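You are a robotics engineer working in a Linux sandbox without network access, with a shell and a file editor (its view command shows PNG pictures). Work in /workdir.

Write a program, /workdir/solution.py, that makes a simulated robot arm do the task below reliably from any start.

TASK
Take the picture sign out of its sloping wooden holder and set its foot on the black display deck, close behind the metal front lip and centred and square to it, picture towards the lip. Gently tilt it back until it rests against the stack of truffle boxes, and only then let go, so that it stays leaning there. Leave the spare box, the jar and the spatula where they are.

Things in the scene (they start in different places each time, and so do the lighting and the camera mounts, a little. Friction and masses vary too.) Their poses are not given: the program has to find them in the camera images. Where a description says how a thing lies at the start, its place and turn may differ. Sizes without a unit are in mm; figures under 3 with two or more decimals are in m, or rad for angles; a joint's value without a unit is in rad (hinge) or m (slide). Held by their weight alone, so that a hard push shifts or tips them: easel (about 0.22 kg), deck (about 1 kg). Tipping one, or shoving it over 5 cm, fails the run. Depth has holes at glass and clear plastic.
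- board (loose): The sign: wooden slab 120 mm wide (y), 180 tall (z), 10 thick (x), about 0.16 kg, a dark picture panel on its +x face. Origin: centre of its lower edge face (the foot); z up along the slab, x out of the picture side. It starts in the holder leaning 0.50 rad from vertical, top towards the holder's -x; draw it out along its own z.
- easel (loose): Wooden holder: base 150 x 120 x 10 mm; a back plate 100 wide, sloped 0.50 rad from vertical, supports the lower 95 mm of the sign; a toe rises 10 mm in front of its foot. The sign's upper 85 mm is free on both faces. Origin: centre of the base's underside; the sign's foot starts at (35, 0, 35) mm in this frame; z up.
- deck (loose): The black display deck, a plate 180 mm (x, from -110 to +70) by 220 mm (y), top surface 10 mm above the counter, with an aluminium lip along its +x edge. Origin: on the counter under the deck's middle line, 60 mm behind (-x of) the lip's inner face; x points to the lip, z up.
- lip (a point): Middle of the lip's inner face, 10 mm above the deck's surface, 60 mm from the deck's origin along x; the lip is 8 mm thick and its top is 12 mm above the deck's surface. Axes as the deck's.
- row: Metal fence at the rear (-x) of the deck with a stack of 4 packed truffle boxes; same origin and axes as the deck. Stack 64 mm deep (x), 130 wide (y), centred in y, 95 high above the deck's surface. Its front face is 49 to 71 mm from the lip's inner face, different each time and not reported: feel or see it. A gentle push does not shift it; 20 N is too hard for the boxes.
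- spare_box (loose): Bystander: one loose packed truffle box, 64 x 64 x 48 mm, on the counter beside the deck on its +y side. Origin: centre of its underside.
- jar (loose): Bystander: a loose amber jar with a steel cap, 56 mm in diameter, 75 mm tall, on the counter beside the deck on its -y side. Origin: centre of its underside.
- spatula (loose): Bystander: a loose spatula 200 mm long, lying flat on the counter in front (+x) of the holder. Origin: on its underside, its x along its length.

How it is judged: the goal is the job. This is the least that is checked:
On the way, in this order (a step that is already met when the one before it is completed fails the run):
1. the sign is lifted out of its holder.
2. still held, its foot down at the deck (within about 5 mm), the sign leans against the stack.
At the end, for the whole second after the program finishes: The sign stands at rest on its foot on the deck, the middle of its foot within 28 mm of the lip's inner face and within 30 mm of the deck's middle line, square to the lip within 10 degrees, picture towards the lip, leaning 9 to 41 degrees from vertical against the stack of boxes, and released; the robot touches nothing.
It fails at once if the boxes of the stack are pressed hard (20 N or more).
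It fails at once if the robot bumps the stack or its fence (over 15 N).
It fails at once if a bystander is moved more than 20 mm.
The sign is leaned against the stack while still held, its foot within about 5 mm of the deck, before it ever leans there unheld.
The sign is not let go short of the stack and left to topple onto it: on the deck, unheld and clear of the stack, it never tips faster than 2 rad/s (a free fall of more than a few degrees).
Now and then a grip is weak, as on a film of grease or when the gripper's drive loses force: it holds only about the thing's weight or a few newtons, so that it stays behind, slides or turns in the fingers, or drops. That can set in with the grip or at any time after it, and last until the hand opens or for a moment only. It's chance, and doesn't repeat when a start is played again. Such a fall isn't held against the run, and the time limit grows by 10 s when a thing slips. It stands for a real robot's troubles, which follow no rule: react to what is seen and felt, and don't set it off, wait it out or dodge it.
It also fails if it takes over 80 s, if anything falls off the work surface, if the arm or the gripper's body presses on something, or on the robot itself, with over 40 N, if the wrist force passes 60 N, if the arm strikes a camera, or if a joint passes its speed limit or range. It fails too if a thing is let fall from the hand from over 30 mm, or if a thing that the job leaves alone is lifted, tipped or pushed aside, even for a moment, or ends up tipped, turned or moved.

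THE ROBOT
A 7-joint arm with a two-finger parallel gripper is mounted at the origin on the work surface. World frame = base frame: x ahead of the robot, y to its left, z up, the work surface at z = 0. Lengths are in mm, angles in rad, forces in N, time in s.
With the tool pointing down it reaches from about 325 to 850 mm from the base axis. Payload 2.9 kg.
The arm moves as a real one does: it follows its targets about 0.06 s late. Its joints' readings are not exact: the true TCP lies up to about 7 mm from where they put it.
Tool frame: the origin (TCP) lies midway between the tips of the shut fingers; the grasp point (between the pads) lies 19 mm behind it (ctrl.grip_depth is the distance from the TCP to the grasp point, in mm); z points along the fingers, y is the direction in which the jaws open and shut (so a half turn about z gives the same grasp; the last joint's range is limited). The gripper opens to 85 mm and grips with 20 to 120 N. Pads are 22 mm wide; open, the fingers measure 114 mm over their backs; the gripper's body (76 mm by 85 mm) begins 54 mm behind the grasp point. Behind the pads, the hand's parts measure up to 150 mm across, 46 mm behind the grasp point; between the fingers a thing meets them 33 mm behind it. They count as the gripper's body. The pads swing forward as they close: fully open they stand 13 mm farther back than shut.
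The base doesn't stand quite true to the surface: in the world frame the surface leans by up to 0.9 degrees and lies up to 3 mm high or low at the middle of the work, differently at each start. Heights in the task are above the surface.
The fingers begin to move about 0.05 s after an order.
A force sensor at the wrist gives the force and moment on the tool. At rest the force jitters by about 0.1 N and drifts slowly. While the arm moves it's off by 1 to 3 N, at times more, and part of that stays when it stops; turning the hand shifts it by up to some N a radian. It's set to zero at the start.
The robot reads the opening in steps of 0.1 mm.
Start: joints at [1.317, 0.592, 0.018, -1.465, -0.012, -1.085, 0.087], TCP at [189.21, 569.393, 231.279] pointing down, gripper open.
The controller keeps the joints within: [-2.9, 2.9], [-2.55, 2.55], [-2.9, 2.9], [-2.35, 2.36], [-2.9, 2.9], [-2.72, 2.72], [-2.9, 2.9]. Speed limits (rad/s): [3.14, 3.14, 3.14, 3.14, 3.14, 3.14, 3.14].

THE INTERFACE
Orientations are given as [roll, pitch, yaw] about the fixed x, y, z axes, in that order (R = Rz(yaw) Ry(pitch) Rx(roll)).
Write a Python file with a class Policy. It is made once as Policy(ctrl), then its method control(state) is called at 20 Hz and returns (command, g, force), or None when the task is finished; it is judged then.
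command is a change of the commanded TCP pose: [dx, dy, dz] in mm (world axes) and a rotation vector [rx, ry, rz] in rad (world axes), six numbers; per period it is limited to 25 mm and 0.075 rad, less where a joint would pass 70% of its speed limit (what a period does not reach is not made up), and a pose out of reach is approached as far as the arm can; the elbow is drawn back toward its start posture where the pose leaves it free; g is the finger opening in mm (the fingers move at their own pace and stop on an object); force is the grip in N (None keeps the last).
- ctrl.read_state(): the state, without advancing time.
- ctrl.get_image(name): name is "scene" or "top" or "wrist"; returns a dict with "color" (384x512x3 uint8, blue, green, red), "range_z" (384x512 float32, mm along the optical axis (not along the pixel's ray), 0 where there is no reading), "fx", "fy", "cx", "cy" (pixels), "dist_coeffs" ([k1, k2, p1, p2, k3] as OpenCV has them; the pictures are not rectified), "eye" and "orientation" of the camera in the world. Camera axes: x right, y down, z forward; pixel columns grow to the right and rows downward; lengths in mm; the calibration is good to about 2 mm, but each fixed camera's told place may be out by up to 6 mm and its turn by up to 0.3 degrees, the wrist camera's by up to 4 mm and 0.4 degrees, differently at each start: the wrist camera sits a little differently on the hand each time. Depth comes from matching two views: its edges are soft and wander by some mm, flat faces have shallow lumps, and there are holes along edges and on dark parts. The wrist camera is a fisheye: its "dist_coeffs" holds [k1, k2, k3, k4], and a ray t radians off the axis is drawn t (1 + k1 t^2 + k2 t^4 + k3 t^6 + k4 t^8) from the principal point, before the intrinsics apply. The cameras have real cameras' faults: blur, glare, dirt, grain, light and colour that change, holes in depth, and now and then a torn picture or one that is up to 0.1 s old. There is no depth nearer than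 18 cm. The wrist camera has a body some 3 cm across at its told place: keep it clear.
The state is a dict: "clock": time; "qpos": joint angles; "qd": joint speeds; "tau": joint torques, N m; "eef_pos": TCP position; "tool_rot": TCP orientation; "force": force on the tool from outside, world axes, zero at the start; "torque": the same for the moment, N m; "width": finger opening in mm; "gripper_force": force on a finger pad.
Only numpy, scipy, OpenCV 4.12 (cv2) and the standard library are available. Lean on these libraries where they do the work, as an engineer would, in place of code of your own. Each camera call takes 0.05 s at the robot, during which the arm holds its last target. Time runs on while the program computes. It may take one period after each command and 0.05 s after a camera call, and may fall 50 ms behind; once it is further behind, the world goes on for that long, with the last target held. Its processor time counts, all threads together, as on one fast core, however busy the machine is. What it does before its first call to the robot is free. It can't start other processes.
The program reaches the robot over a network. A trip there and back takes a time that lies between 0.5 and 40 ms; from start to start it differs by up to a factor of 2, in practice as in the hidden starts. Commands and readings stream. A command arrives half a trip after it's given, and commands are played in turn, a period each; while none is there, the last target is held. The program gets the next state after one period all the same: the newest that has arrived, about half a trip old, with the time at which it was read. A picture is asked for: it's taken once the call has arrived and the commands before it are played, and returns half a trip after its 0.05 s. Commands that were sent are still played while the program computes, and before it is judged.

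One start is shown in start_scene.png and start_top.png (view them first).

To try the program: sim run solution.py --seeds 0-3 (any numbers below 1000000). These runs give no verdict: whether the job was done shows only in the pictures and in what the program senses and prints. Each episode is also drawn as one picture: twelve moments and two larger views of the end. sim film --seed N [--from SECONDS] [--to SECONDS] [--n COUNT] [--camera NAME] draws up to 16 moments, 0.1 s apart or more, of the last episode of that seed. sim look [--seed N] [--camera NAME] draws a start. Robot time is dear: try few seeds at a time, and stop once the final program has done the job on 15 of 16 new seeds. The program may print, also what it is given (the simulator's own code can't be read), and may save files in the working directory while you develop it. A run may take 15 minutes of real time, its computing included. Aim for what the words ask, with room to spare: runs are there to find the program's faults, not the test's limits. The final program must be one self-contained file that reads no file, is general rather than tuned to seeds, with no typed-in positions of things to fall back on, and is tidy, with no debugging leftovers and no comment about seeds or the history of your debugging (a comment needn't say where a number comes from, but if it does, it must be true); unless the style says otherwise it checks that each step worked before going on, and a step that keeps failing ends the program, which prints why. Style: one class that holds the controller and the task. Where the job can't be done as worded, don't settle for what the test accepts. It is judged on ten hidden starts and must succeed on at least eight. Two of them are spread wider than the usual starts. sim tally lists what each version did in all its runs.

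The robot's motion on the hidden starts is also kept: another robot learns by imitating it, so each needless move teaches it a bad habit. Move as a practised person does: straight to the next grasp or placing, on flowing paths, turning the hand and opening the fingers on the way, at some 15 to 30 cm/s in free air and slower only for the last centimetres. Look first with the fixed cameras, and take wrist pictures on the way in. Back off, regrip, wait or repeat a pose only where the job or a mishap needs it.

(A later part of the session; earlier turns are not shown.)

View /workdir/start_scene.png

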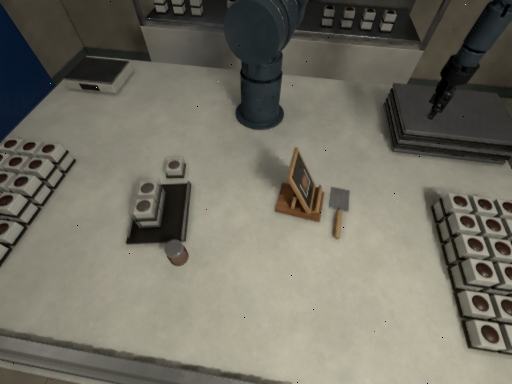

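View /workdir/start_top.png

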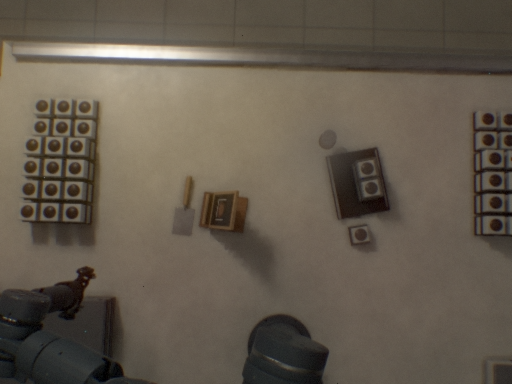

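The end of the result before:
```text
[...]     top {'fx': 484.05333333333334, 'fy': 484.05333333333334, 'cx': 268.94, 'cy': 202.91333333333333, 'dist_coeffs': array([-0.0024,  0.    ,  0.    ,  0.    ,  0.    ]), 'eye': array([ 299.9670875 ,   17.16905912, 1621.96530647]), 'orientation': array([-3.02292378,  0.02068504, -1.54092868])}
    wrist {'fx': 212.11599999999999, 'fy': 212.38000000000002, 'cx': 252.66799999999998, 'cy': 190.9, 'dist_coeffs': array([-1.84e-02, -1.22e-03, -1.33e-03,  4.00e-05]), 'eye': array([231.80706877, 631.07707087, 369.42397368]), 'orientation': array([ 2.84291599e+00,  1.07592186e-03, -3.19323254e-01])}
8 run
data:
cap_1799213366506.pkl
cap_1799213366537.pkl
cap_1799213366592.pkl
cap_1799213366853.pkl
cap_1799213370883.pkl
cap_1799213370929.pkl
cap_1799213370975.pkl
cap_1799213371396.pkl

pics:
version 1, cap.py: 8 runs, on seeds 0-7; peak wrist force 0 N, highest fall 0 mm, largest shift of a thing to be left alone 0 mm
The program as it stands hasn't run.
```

```bash
cd /workdir; cat > v.py <<'E'
import pickle,glob,cv2,numpy as np
fs=sorted(glob.glob('data/cap_*.pkl'))
D=[pickle.load(open(f,'rb')) for f in fs]
for n in ('scene','top'):
    ims=[d[n]['color'] for d in D]
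    cv2.imwrite(f'pics/all_{n}.png',np.vstack([np.hstack(ims[i:i+3]+[np.zeros_like(ims[0])]*(3-len(ims[i:i+3]))) for i in (0,3,6)]))
d=D[0]
rows=[]
for n in ('scene','top','wrist'):
    z=d[n]['range_z']; lo,hi=np.percentile(z[z>0],[2,90])
    c=cv2.applyColorMap(np.clip((z-lo)/(hi-lo)*255,0,255).astype('u1'),cv2.COLORMAP_TURBO);c[z==0]=0
    rows.append(np.vstack([d[n]['color'],c]))
cv2.imwrite('pics/d.png',np.hstack(rows))
E
python3 v.py
```

View /workdir/pics/all_scene.png

View /workdir/pics/all_top.png

View /workdir/pics/d.png

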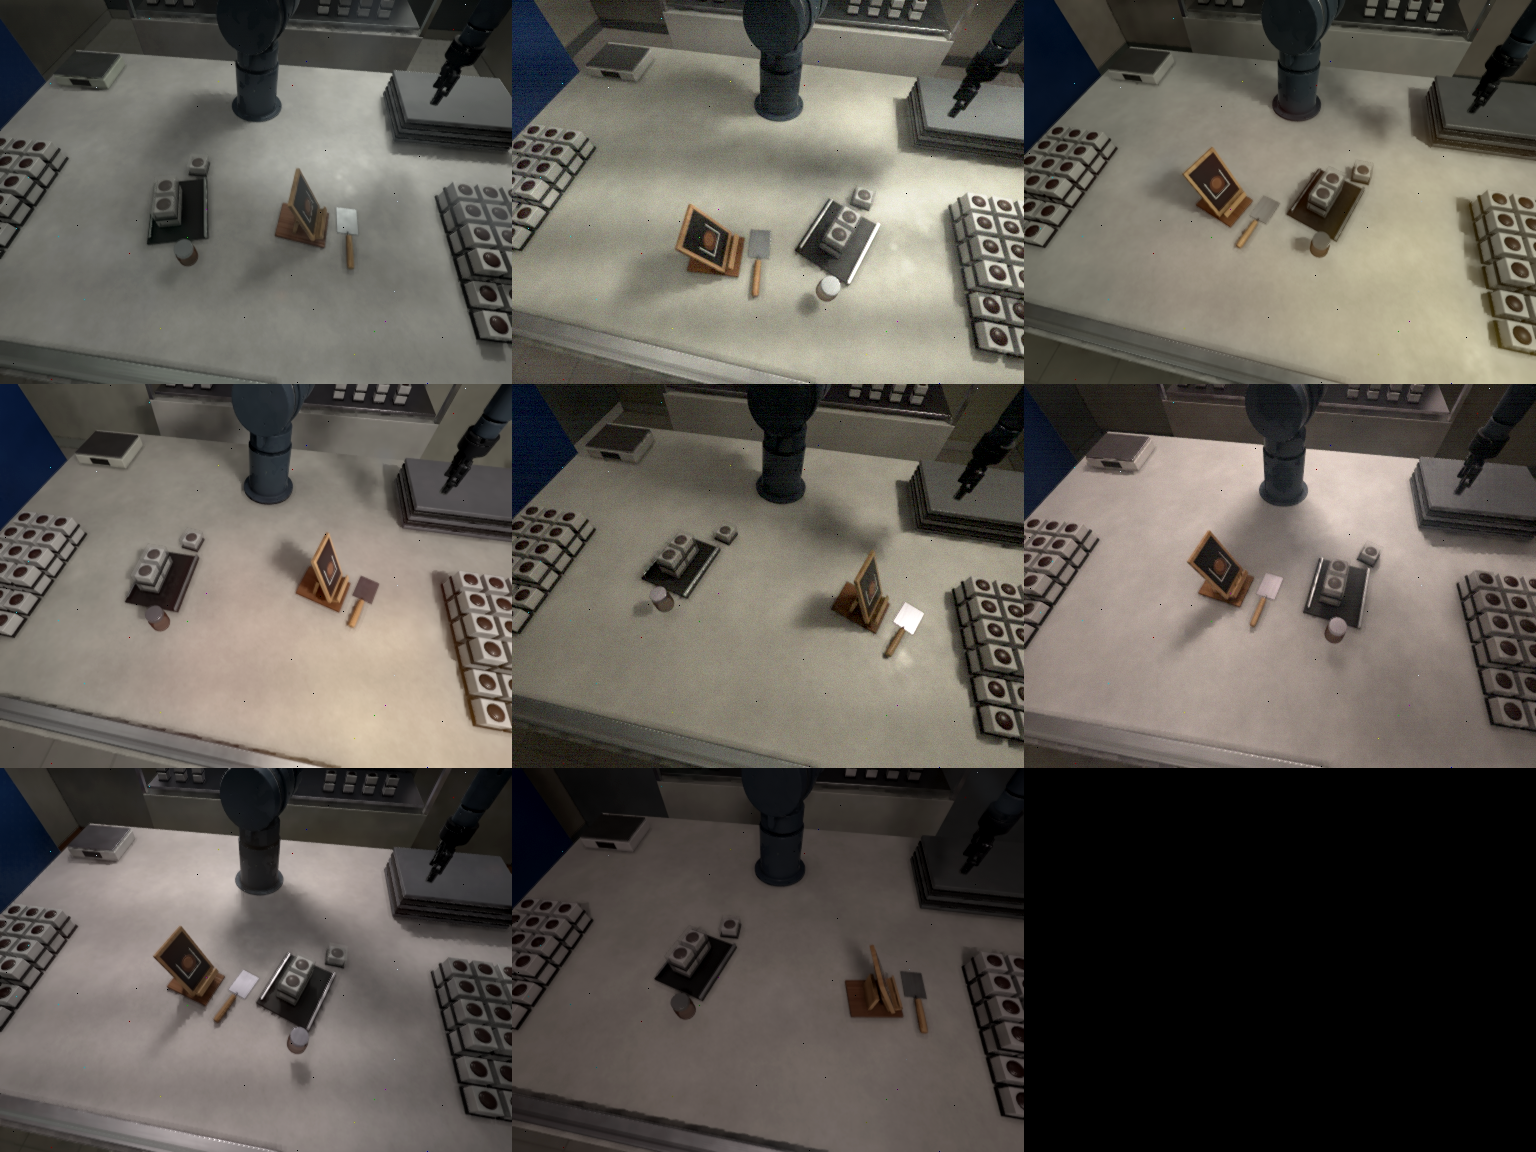

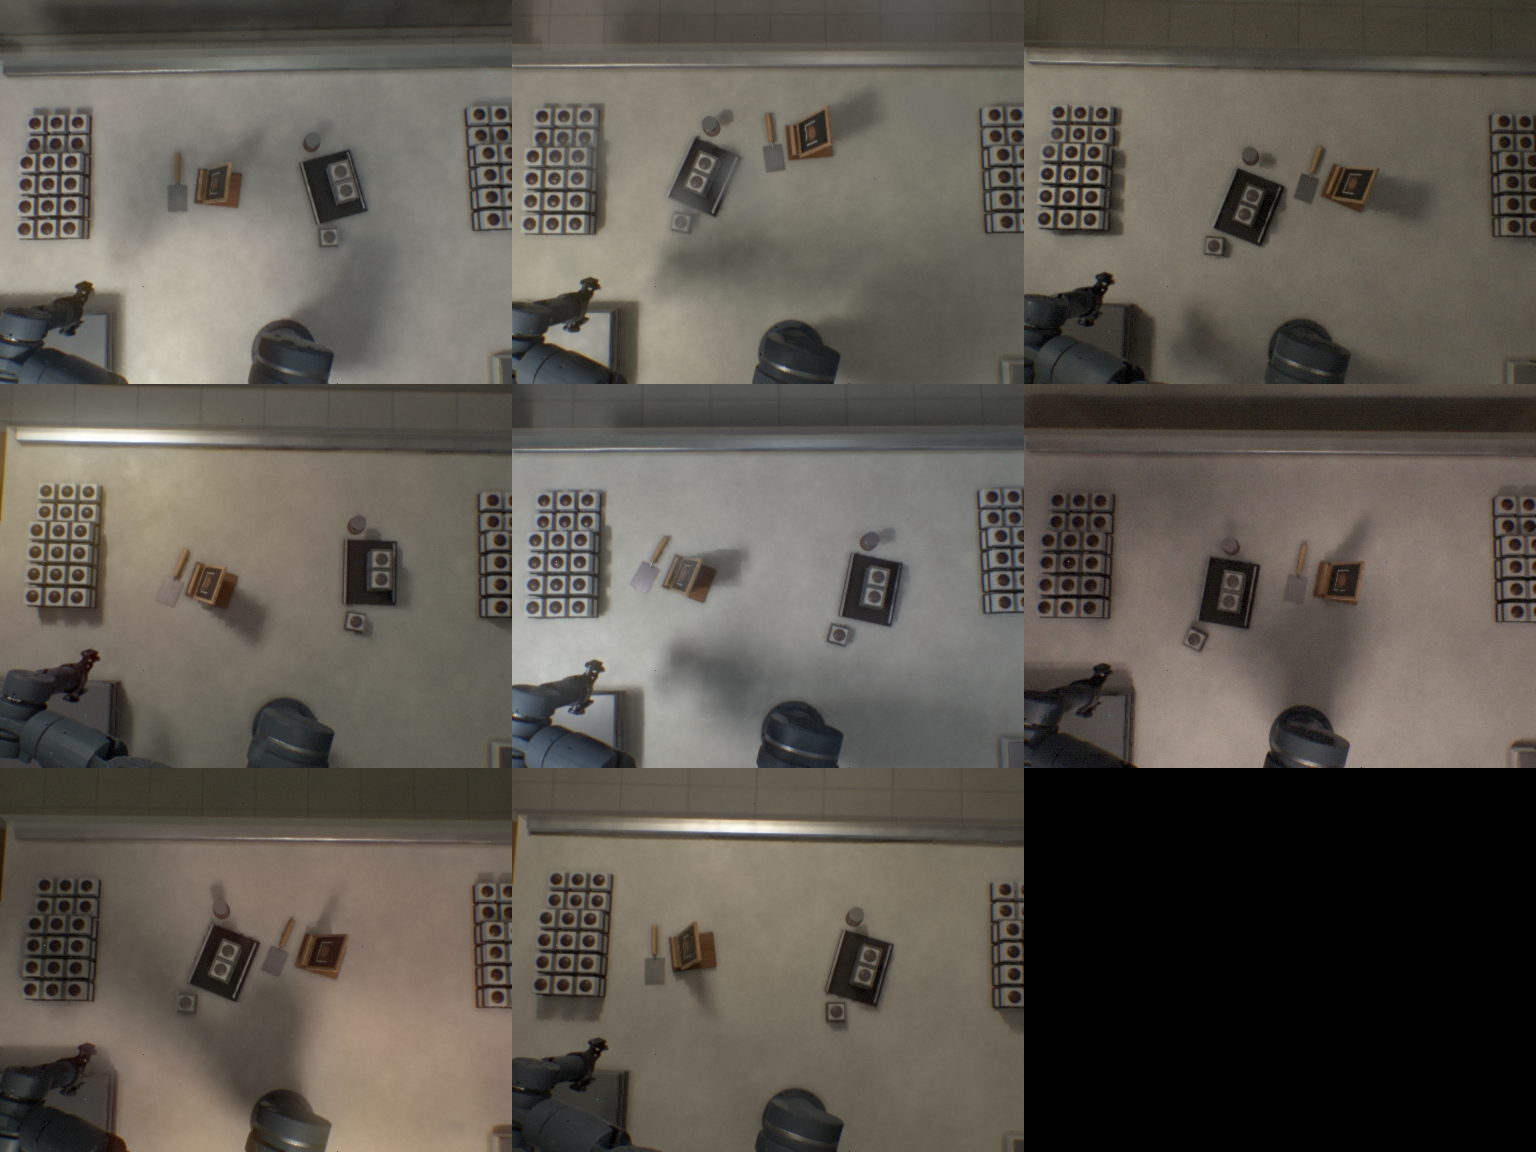

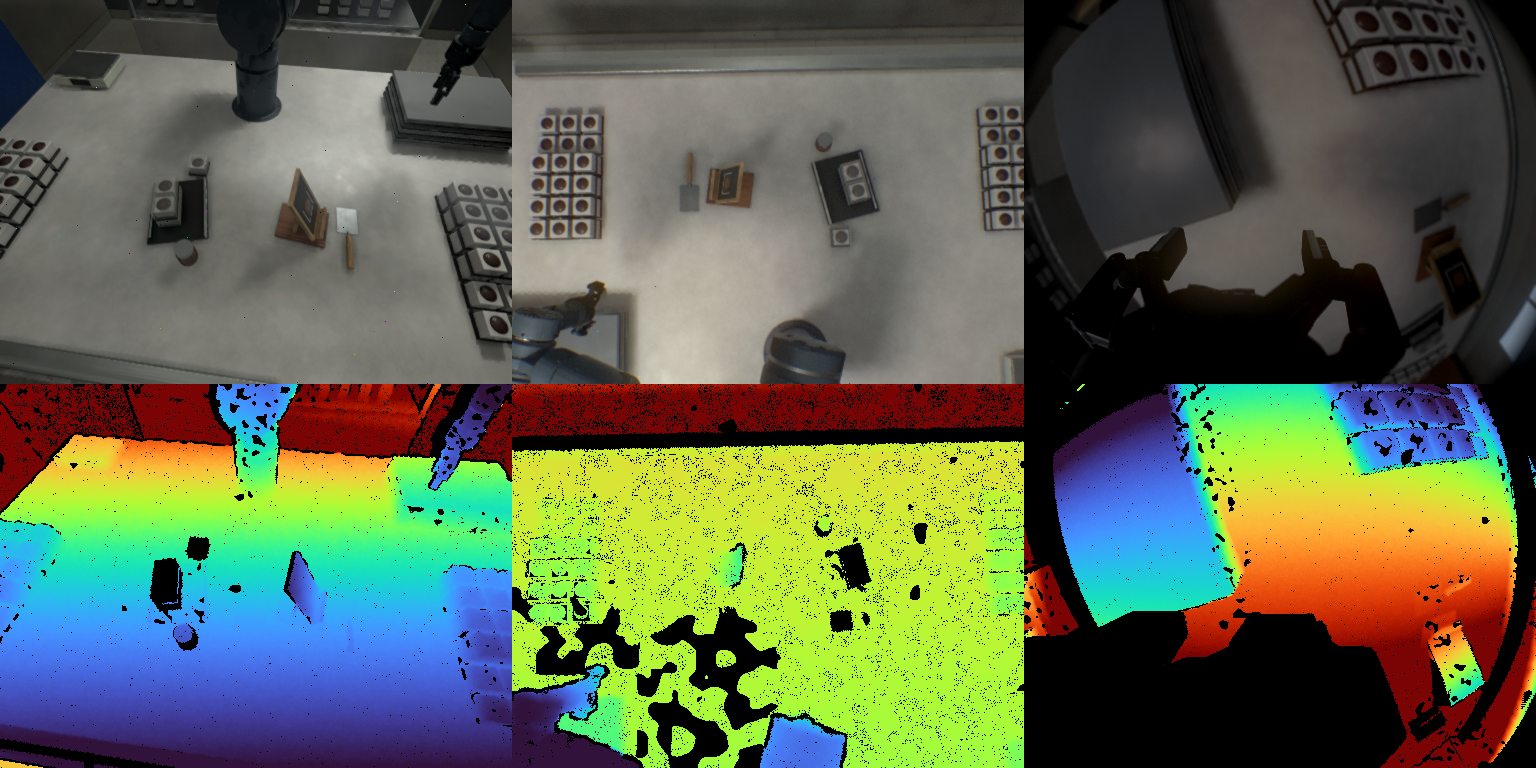

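```bash
cd /workdir; cat > lib.py <<'E'
import pickle,glob,cv2,numpy as np
from scipy.spatial.transform import Rotation as Rot
def load(): return [pickle.load(open(f,'rb')) for f in sorted(glob.glob('data/cap_*.pkl'))]
def K(im): return np.array([[im['fx'],0,im['cx']],[0,im['fy'],im['cy']],[0,0,1]])
def cloud(im):
    u,v=np.meshgrid(np.arange(512.),np.arange(384.))
    p=np.stack([u,v],-1).reshape(-1,1,2)
    d=np.asarray(im['dist_coeffs'],float)
    n=(cv2.fisheye.undistortPoints(p,K(im),d) if len(d)==4 else cv2.undistortPoints(p,K(im),d)).reshape(384,512,2)
    r=np.dstack([n,np.ones((384,512))])*im['range_z'][...,None]
    return r@Rot.from_euler('xyz',im['orientation']).as_matrix().T+im['eye']
E
cat > v2.py <<'E'
from lib import *
D=load()
rows=[]
for i in (0,1,4,7):
  r=[]
  for n in ('scene','top'):
    im=D[i][n];P=cloud(im);ok=im['range_z']>0
    m=ok&(abs(P[...,2])<25)&(P[...,0]>250)&(P[...,0]<850)&(abs(P[...,1])<450)
    A=np.c_[P[m][:,:2]-[550,0],np.ones(m.sum())];z=P[m][:,2];w=np.ones(len(z),bool)
    for _ in range(4):
        c=np.linalg.lstsq(A[w],z[w],rcond=None)[0];e=z-A@c;w=abs(e)<2.5*e[w].std()
    print(i,n,c.round(4),e[w].std())
    h=P[...,2]-((P[...,0]-550)*c[0]+P[...,1]*c[1]+c[2])
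    col=cv2.applyColorMap(np.clip((h+10)/80*255,0,255).astype('u1'),cv2.COLORMAP_TURBO);col[~ok]=0
    sl=(slice(130,300),slice(110,440)) if n=='scene' else (slice(90,260),slice(110,440))
    r.append(np.hstack([im['color'][sl],col[sl]]))
  rows.append(np.vstack(r))
cv2.imwrite('pics/d.png',cv2.resize(np.vstack(rows[:2]),None,fx=2.4,fy=2.4,interpolation=cv2.INTER_CUBIC))
cv2.imwrite('pics/d2.png',cv2.resize(np.vstack(rows[2:]),None,fx=2.4,fy=2.4,interpolation=cv2.INTER_CUBIC))
E
python3 v2.py; sim look --seed 1 --camera wrist; sim look --seed 1 --camera foo;ls pics
```

View /workdir/pics/d.png

View /workdir/pics/d2.png

```text
0 scene [-1.2200e-02  2.1000e-03 -6.0324e+00] 1.9504676978856055
0 top [-1.5200e-02  3.5000e-03  6.2049e+00] 5.428326869466467
1 scene [-4.6000e-03  1.2400e-02  9.9705e+00] 2.0986765806433154
1 top [-7.0000e-04  1.1900e-02  7.3312e+00] 5.275980525135105
4 scene [-3.2000e-03  1.1200e-02 -3.5851e+00] 1.9631625804169102
4 top [-0.0027  0.0119  2.5788] 5.603805529756221
7 scene [3.7000e-03 1.3200e-02 4.9412e+00] 1.8602326560317382
7 top [0.0121 0.0103 5.3338] 5.180011283368364
picture: /workdir/pics/look_1.png
all_scene.png
all_top.png
d.png
d2.png
look_1.png
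refused: cameras: scene, top, wrist
```

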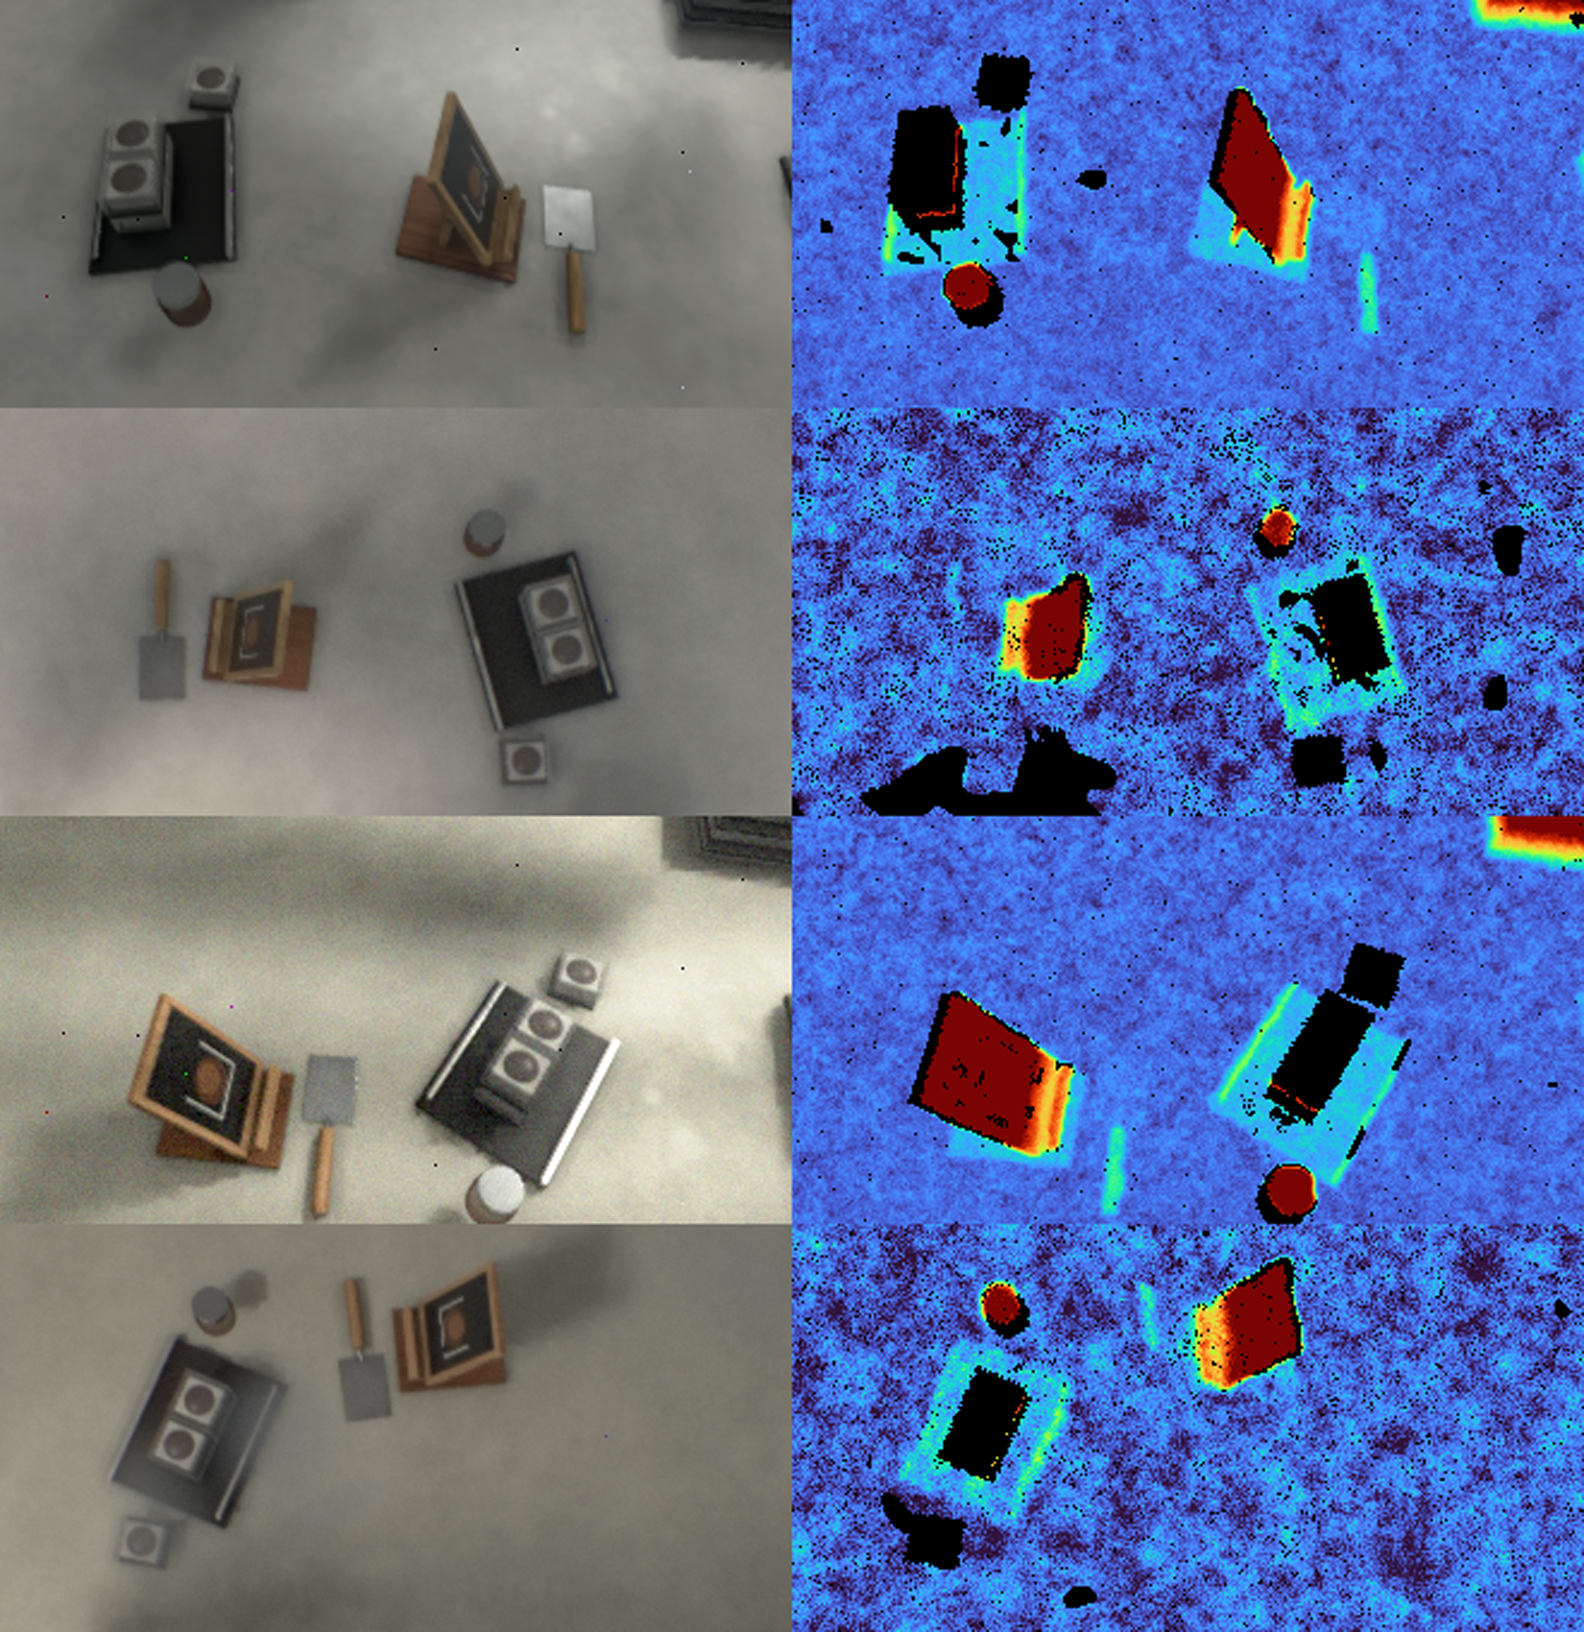

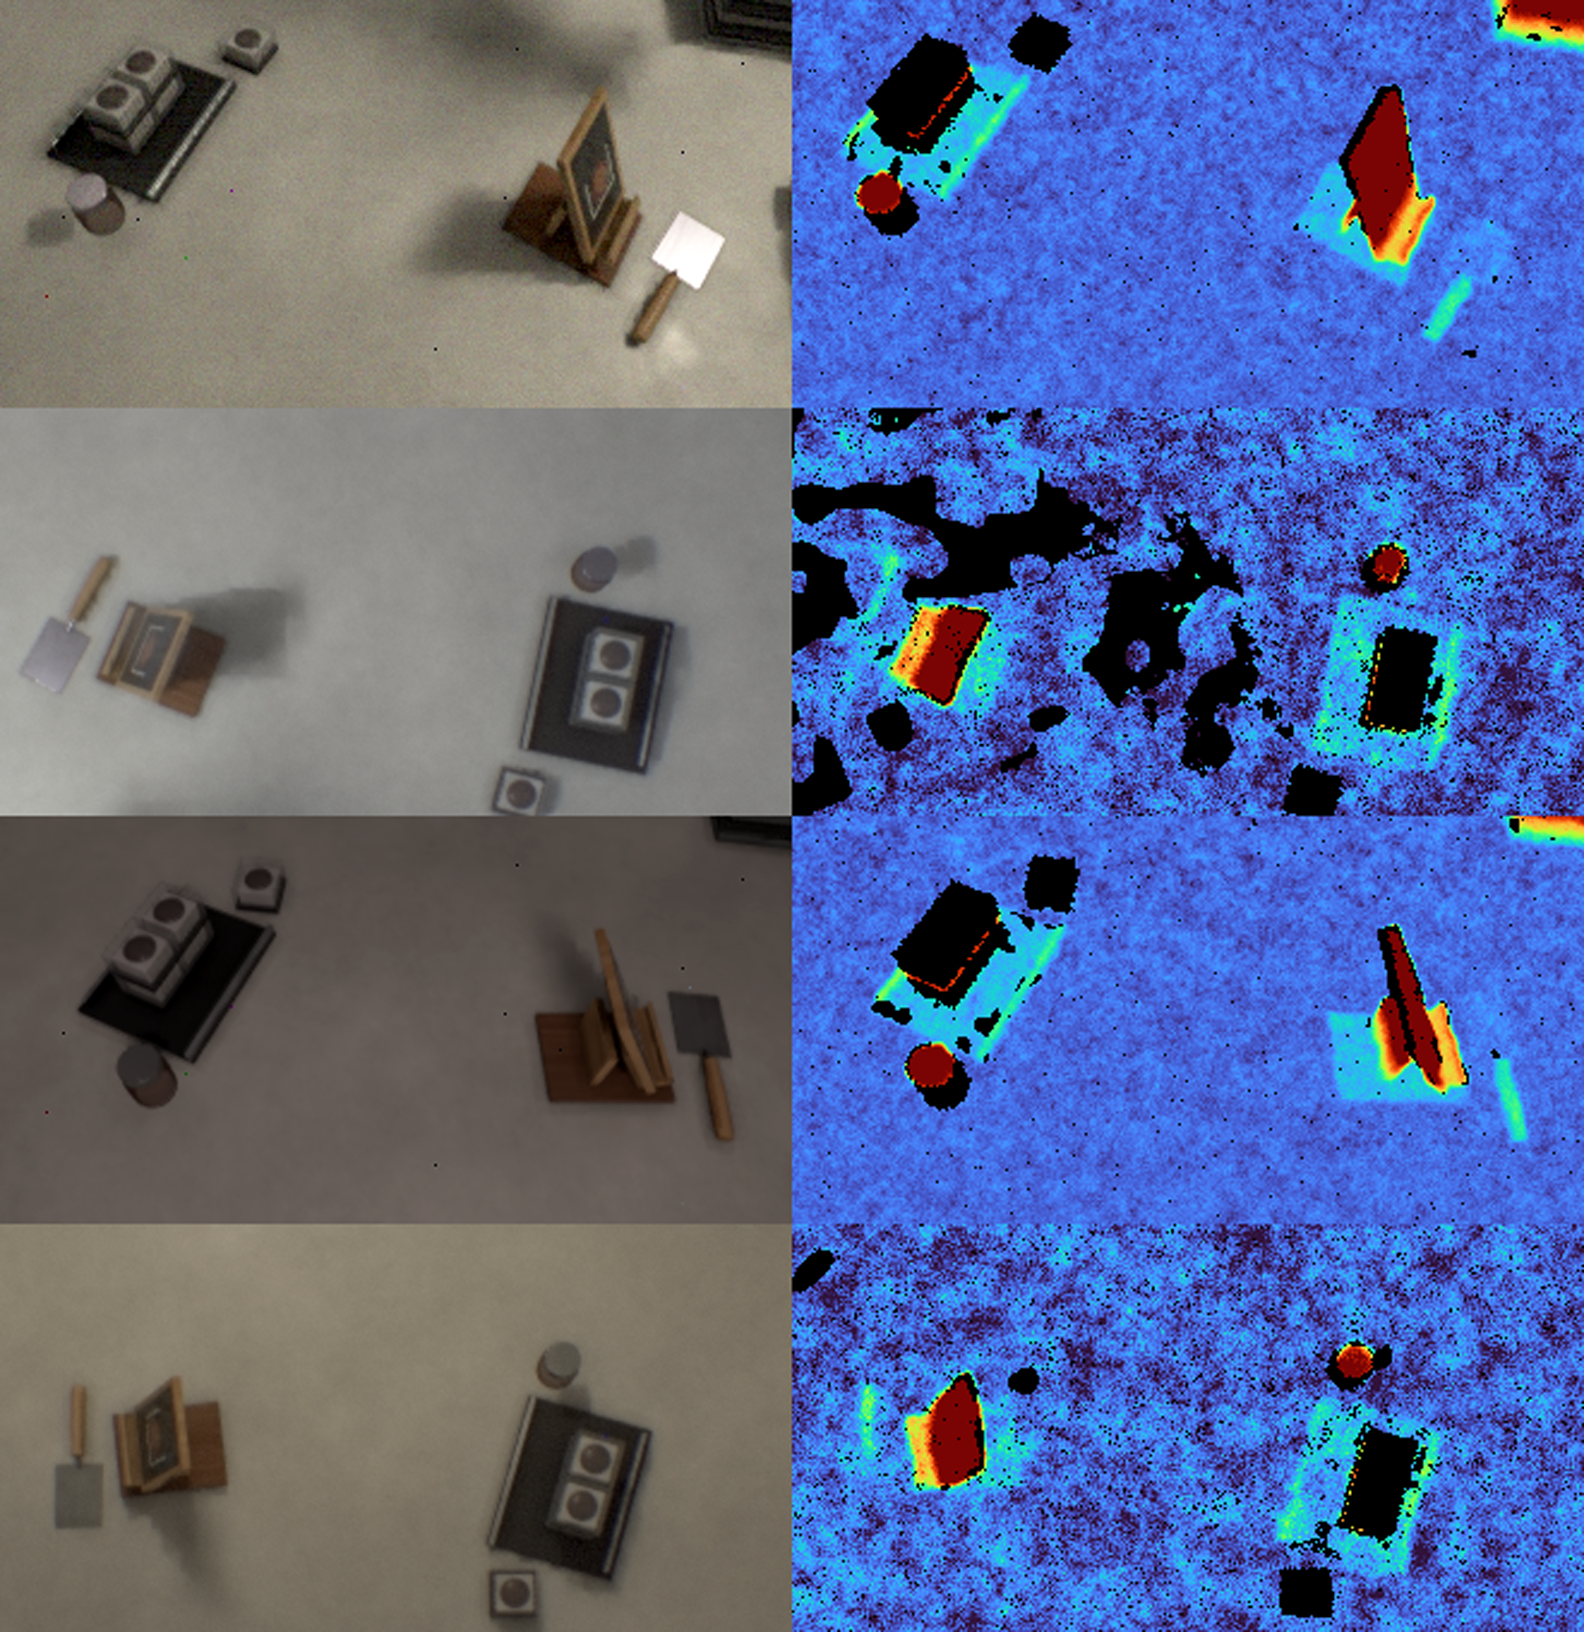

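```bash
cd /workdir; cat > per.py <<'E'
import cv2,numpy as np,time
from scipy.spatial.transform import Rotation as Rot
from scipy.optimize import least_squares
SIGN=np.array([10.,120.,180.]); LEAN0=0.5; FOOT_H=35.
class P:
    def __init__(s): s.rays={}
    def prep(s,name,im):
        im=dict(im); im['K']=np.array([[im['fx'],0,im['cx']],[0,im['fy'],im['cy']],[0,0,1]])
        im['D']=np.asarray(im['dist_coeffs'],float); im['R']=Rot.from_euler('xyz',im['orientation']).as_matrix()
        if name not in s.rays:
            u,v=np.meshgrid(np.arange(512.),np.arange(384.))
            x,y=(u-im['cx'])/im['fx'],(v-im['cy'])/im['fy']; rd=np.hypot(x,y)
            t=np.linspace(0,1.3,400); D=im['D']
            if len(D)==4: tab=t*(1+D[0]*t**2+D[1]*t**4+D[2]*t**6+D[3]*t**8); r=np.tan(t)
            else: r=np.tan(t); tab=r*(1+D[0]*r**2+D[1]*r**4+D[4]*r**6)
            k=np.interp(rd,tab,r,right=np.nan)/np.maximum(rd,1e-9)
            s.rays[name]=np.dstack([x*k,y*k,np.ones_like(k)]).astype('f4')
        z=im['range_z']; ok=(z>0)&np.isfinite(s.rays[name][...,0])
        im['pts']=(s.rays[name][ok]*z[ok][:,None])@im['R'].T.astype('f4')+im['eye'].astype('f4')
        return im
    def project(s,im,P):
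        c=(P-im['eye'])@im['R']; D=im['D']
        r=np.hypot(c[...,0],c[...,1])+1e-9
        if len(D)==4:
            t=np.arctan2(r,c[...,2]);q=t*t; k=t*(1+q*(D[0]+q*(D[1]+q*(D[2]+q*D[3]))))/r
        else:
            q=(r/c[...,2])**2;k=(1+q*(D[0]+q*(D[1]+q*D[4])))/c[...,2]
        return np.stack([im['fx']*c[...,0]*k+im['cx'],im['fy']*c[...,1]*k+im['cy']],-1)
    def counter(s,im):
        p=im['pts'][::11].astype(float); p=p[(abs(p[:,2])<30)&(p[:,0]>200)&(p[:,0]<850)&(abs(p[:,1])<550)]
        A=np.c_[p[:,:2],np.ones(len(p))]; w=abs(p[:,2]-np.median(p[:,2]))<12
        for _ in range(5):
            c=np.linalg.lstsq(A[w],p[w,2],rcond=None)[0];e=p[:,2]-A@c;w=abs(e)<2.2*e[w].std()
        return c
    def level(s,im):
        c=im['plane']=s.counter(im); p=im['pts']
        im['lev']=np.c_[p[:,:2],p[:,2]-p[:,:2]@c[:2]-c[2]]
    def axes(s,yaw,lean): return Rot.from_euler('ZY',[yaw,-lean]).as_matrix()
    def find_sign(s,ims):
        p=np.vstack([im['lev'][(im['lev'][:,2]>115)&(im['lev'][:,2]<215)] for im in ims])
        r=np.hypot(p[:,0],p[:,1]); p=p[(r>250)&(r<950)&(p[:,0]>150)]
        ij=((p[:,:2]+[0,1000])/10).astype(int); g=np.zeros((100,200),'u1'); g[ij[:,0],ij[:,1]]=1
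        n,lab=cv2.connectedComponents(cv2.dilate(g,np.ones((2,2),'u1'))); lab=lab[ij[:,0],ij[:,1]]
        best=None
        for k in range(1,n):
            q=p[lab==k]
            if len(q)<60 or not 175<np.percentile(q[:,2],98)<207: continue
            gx=np.linalg.lstsq(np.c_[q[:,2],np.ones(len(q))],q[:,:2],rcond=None)[0][0]
            v=np.linalg.eigh(np.cov((q[:,:2]-np.outer(q[:,2],gx)).T))[1][:,0]
            v=v*-np.sign(v@gx)
            res=s.fit_sign(q,np.arctan2(v[1],v[0]))
            print('   cand',len(q),np.round(res[0],1),np.round(res[1:],3))
            if abs(res[2]-120)<25 and (best is None or res[3]>best[3]): best=res
        return best
    def fit_sign(s,q,yaw):
        m=q.mean(0)
        def res(x): return (q-m)@s.axes(x[0],LEAN0)[:,0]-x[1]
        f=least_squares(res,[yaw,0],loss='cauchy',f_scale=3,x_scale=[.01,1]); yaw,d=f.x
        R=s.axes(yaw,LEAN0); inl=abs(f.fun)<8; y=(q[inl]-m)@R[:,1]; lo,hi=np.percentile(y,[2,98])
        c=m+R[:,0]*(d-5)+R[:,1]*(lo+hi)/2
        foot=c-R[:,2]*(c[2]-FOOT_H)/R[2,2]
        return foot,yaw,(hi-lo)/.96,inl.mean(),np.percentile((q[inl]-foot)@R[:,2],98)
    def find_deck(s,ims):
        st=5.; xs=np.arange(150,950,st); ys=np.arange(-650,650,st); X,Y=np.meshgrid(xs,ys,indexing='ij')
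        ev=0
        for im in ims:
            c=im['plane']; uv=s.project(im,np.dstack([X,Y,c[0]*X+c[1]*Y+c[2]+10])).astype('f4')
            g=cv2.remap(cv2.GaussianBlur(cv2.cvtColor(im['color'],cv2.COLOR_BGR2GRAY),(3,3),0),uv,None,cv2.INTER_LINEAR,borderMode=cv2.BORDER_REPLICATE)
            bg=cv2.morphologyEx(cv2.medianBlur(g,5),cv2.MORPH_CLOSE,np.ones((55,55),'u1'))
            ev=ev+np.clip(1-g/(bg+1.),0,.6).astype('f4')
        best=(-9,)
        t=np.arange(-33,34)*st; A,B=np.meshgrid(t,t,indexing='ij')
        for yaw in np.arange(0,np.pi,np.radians(6)):
            a=abs(A*np.cos(yaw)+B*np.sin(yaw)); b=abs(-A*np.sin(yaw)+B*np.cos(yaw))
            d=np.maximum(a-90,b-110); ins=(d<-5)&((a>55)|(b>75)); out=(d>5)&(d<25)
            m=cv2.matchTemplate(ev,(ins/ins.sum()-out/out.sum()).astype('f4'),cv2.TM_CCORR)
            _,v,_,(j,i)=cv2.minMaxLoc(m)
            if v>best[0]: best=(v,xs[i+33],ys[j+33],yaw)
        return best,ev
if __name__=='__main__':
    from lib import load
    out=[]
    for d in load():
        s=P();t=time.process_time()
        ims=[s.prep(n,d[n]) for n in('scene','top')]
        for im in ims:s.level(im)
        t1=time.process_time()
        s.find_sign(ims);t2=time.process_time()
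        b,ev=s.find_deck(ims);print(np.round(b,2),t1-t,t2-t1,time.process_time()-t2)
        for im in ims: s.find_sign([im])
        out.append(ev)
    cv2.imwrite('pics/d.png',cv2.resize(np.vstack([np.hstack(out[:4]),np.hstack(out[4:])])*200,None,fx=1.5,fy=1.5))
E
OMP_NUM_THREADS=1 python3 per.py
```

View /workdir/pics/d.png

```text
   cand 1181 [563.9 247.1  35. ] [  1.394 121.816   0.931 181.519]
[   0.67  550.   -175.      1.78] 0.036334524000000035 0.0073839230000000144 0.02512920199999996
   cand 752 [565.4 245.8  35. ] [  1.411 116.405   0.972 181.614]
   cand 429 [554.2 253.3  35. ] [  1.409 110.173   0.902 173.185]
   cand 1949 [700.6 -30.5  35. ] [  1.666 114.894   0.952 179.064]
[  0.75 585.   280.     1.15] 0.038948394 0.006939213 0.02599601100000004
   cand 1341 [700.2 -30.4  35. ] [  1.661 116.424   0.967 179.463]
   cand 608 [703.2 -30.8  35. ] [  1.681 108.737   0.916 175.69 ]
   cand 1816 [ 562.6 -117.7   35. ] [  1.179 115.513   0.932 179.926]
[  0.86 480.   180.     1.26] 0.03082990200000002 0.005795412 0.02480551199999992
   cand 1185 [ 561.5 -117.2   35. ] [  1.175 116.09    0.98  180.205]
   cand 631 [ 567.1 -119.9   35. ] [  1.204 110.387   0.846 177.148]
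   cand 1153 [485.4 291.1  35. ] [  1.268 117.48    0.914 180.867]
[   0.71  535.   -280.      1.57] 0.029775141000000005 0.006073812000000012 0.02352936899999991
   cand 709 [487.7 292.   35. ] [  1.253 117.629   0.972 181.88 ]
   cand 444 [482.4 288.2  35. ] [  1.229 108.855   0.869 174.482]
   cand 1061 [533.6 374.   35. ] [  1.175 118.621   0.936 181.539]
[   0.81  475.   -270.      1.36] 0.031089192000000043 0.006068321999999959 0.027208630000000067
   cand 702 [533.7 373.8  35. ] [  1.177 119.394   0.964 182.05 ]
   cand 359 [529.9 376.1  35. ] [  1.173 109.281   0.88  176.149]
   cand 1689 [525.3 -85.9  35. ] [  1.413 116.135   0.938 180.574]
[  0.74 480.   245.     1.47] 0.031399442 0.005551132000000014 0.025929269000000033
   cand 1050 [527.  -85.5  35. ] [  1.401 116.362   0.974 181.508]
   cand 639 [519.  -86.2  35. ] [  1.43  105.733   0.884 178.29 ]
   cand 1751 [567.4 -87.8  35. ] [  1.275 118.16    0.932 178.99 ]
[  0.74 530.   205.     1.26] 0.029730082000000047 0.00594668399999998 0.024389471999999968
   cand 1105 [570.6 -88.   35. ] [  1.255 115.862   0.982 179.164]
   cand 646 [557.3 -87.8  35. ] [  1.323 109.25    0.879 177.472]
   cand 775 [547.2 390.   35. ] [  1.705 119.872   0.932 179.685]
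[   0.81  510.   -205.      1.36] 0.027935709999999947 0.005494631999999999 0.023638509000000085
   cand 348 [548.1 390.3  35. ] [  1.711 118.369   0.98  180.284]
   cand 427 [543.3 389.3  35. ] [  1.698 110.688   0.895 171.859]
[ WARN:0@0.937] global loadsave.cpp:1063 imwrite_ Unsupported depth image for selected encoder is fallbacked to CV_8U.
```

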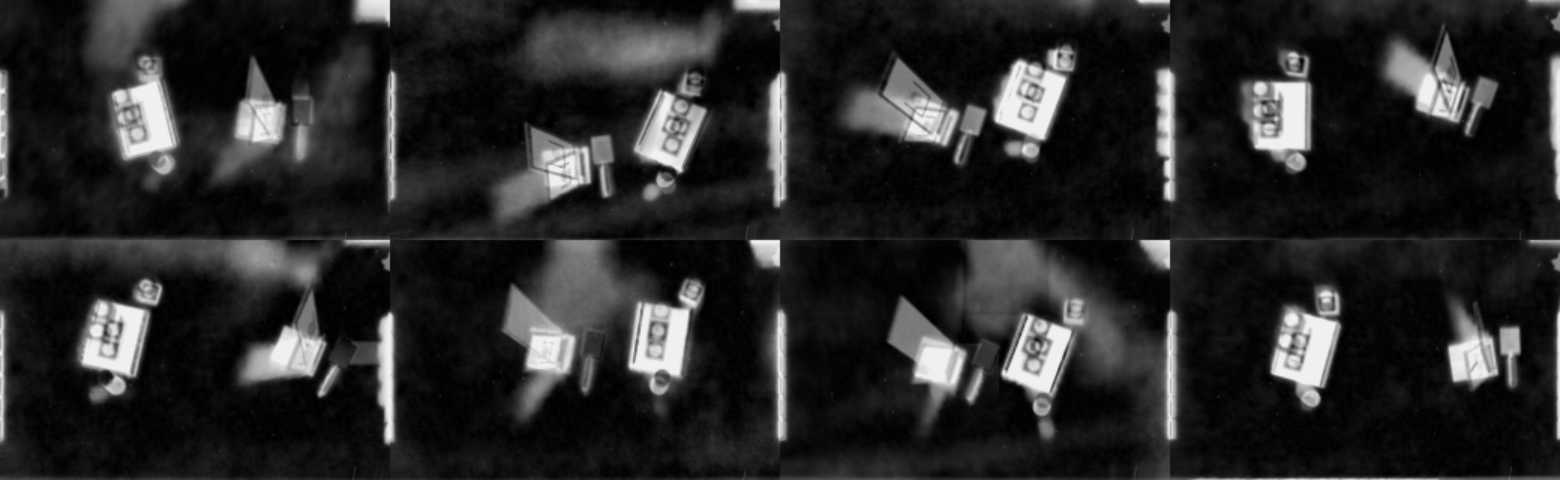

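```bash
cd /workdir; sed '/^if __name__/,$d; /print(/d' per.py > ex.py; cat >> ex.py <<'E'
import pickle
M=np.array([[0,-1,0],[-1,0,0],[0,0,-1.]])
class Policy(P):
    def __init__(s,ctrl):
        P.__init__(s); s.c=ctrl; s.log=[]; s.pics=[]; s.g=85; s.f=40; s.gen=s.run(); s.tag=''
    def control(s,st):
        s.st=st
        try: r=next(s.gen)
        except StopIteration:
            pickle.dump((s.log,s.pics,s.info),open('data/ex_%d.pkl'%(time.time()*1000),'wb')); return None
        s.log.append((dict(st),s.q.copy(),s.tag,s.g)); return r
    def R(s,q): return s.axes(q[3],q[4])@M
    def step(s,q):
        d=np.r_[q[:3]-s.q[:3],Rot.from_matrix(s.R(q)@s.R(s.q).T).as_rotvec()]; s.q=np.array(q); return d,s.g,s.f
    def pic(s,tag,n='wrist'):
        im=s.c.get_image(n); s.pics.append((tag,n,im,s.c.read_state(),s.q.copy())); return im
    def move(s,pts,T,pics=(),tag=''):
        s.tag=tag
        from scipy.interpolate import BPoly
        b=BPoly(np.array([s.q]+pts)[:,None,:],[0,1]); n=int(T*20)
        for i in range(1,n+1):
            t=i/n; yield s.step(b(t*t*(3-2*t)))
            if any(int(p*n)==i for p in pics): s.pic(tag+'%.2f'%t)
    def wait(s,n):
        for _ in range(n): yield s.step(s.q)
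    def run(s):
        s.q=np.r_[s.st['eef_pos'],s.st['tool_rot'][2]+np.pi/2,0]
        ims=[s.prep(n,s.pic('start',n)) for n in('scene','top')]
        for im in ims:s.level(im)
        foot,yaw=s.find_sign(ims)[:2]; (v,x,y,dy),_=s.find_deck(ims)
        pl=(ims[0]['plane']+ims[1]['plane'])/2; pl[2]-=pl@[550,0,1]
        foot[2]+=pl@[*foot[:2],1]; s.info=dict(foot=foot,yaw=yaw,deck=(x,y,dy),pl=pl)
        def H(f,yaw,lean,h): return np.r_[f+s.axes(yaw,lean)[:,2]*h,yaw,lean]
        pre=H(foot,yaw,.5,205); s.g=60
        yield from s.move([s.q+[0,0,60,0,0],H(foot,yaw,.5,290),pre],2.5,(.4,.55,.7,.85),'app')
        yield from s.wait(5); s.pic('pre')
        yield from s.move([H(foot,yaw,.5,140)],.8,(),'in')
        yield from s.wait(3); s.pic('open'); s.g=0;s.tag='close'
        yield from s.wait(20); s.pic('shut')
        yield from s.move([H(foot,yaw,.5,190)],.8,(),'out'); yield from s.wait(5);s.pic('out')
        D=s.axes(dy,0); f=np.array([x,y,pl@[x,y,1]+10])+D[:,0]*(80-16)
        yield from s.move([H(foot,yaw,.5,380),H(f,dy,.1,380),H(f,dy,.1,380),H(f,dy,.1,140+35)],3.5,(.4,.6,.75,.88),'carry')
        yield from s.wait(6); s.pic('above');s.pic('above','scene');s.pic('above','top')
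        yield from s.move([H(f,dy,.1,152)],.6,(),'low'); yield from s.wait(4)
        F0=s.st['force'].copy(); s.tag='down'
        for i in range(60):
            yield s.step(s.q-[0,0,.5,0,0])
            if s.st['force'][2]-F0[2]>4:break
        yield from s.wait(6); s.pic('down'); s.tag='up'
        for i in range(20):
            yield s.step(s.q+[0,0,.2,0,0])
            if s.st['force'][2]-F0[2]<.3:break
        yield from s.wait(5); s.tag='tilt'
        A=s.axes(dy,.1); piv=s.q[:3]-A@[5,0,140]; F0=s.st['force'].copy()
        for l in np.arange(.1,.65,.005):
            yield s.step(np.r_[piv+s.axes(dy,l)@[5,0,140],dy,l])
            if (s.st['force']-F0)@s.axes(dy,l)[:,0]>5:break
        s.tag='hold';yield from s.wait(6); s.pic('lean'); s.g=40;s.tag='open'
        yield from s.wait(12); s.pic('rel')
        yield from s.move([s.q+np.r_[s.axes(dy,l)[:,2]*70,0,0]],.8,(),'away'); s.pic('end');s.pic('end','scene')
E
sim run ex.py --seeds 0-2; ls pics data
```

```text
seed 0: ran (23.74 s, 0.12 s of it while the program computed)
  peaks (forces smoothed over 0.04 s; joint_speed as a share of its limit): {'wrist_N': 13.3, 'joint_speed': 0.47}
seed 1: ran (22.33 s, 0.05 s of it while the program computed)
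  peaks (forces smoothed over 0.04 s; joint_speed as a share of its limit): {'wrist_N': 18.96, 'joint_speed': 0.42}
seed 2: ran (23.69 s, 0.11 s of it while the program computed)
  peaks (forces smoothed over 0.04 s; joint_speed as a share of its limit): {'wrist_N': 11.98, 'joint_speed': 0.51}
seed 0 drawn, picture: /workdir/pics/film_11_0.png
seed 1 drawn, picture: /workdir/pics/film_11_1.png
seed 2 drawn, picture: /workdir/pics/film_11_2.png
3 run
data:
cap_1799213366506.pkl
cap_1799213366537.pkl
cap_1799213366592.pkl
cap_1799213366853.pkl
cap_1799213370883.pkl
cap_1799213370929.pkl
cap_1799213370975.pkl
cap_1799213371396.pkl
ex_1799213566322.pkl
ex_1799213566395.pkl
ex_1799213566646.pkl

pics:
all_scene.png
all_top.png
d.png
d2.png
film_11_0.png
film_11_1.png
film_11_2.png
look_1.png
```

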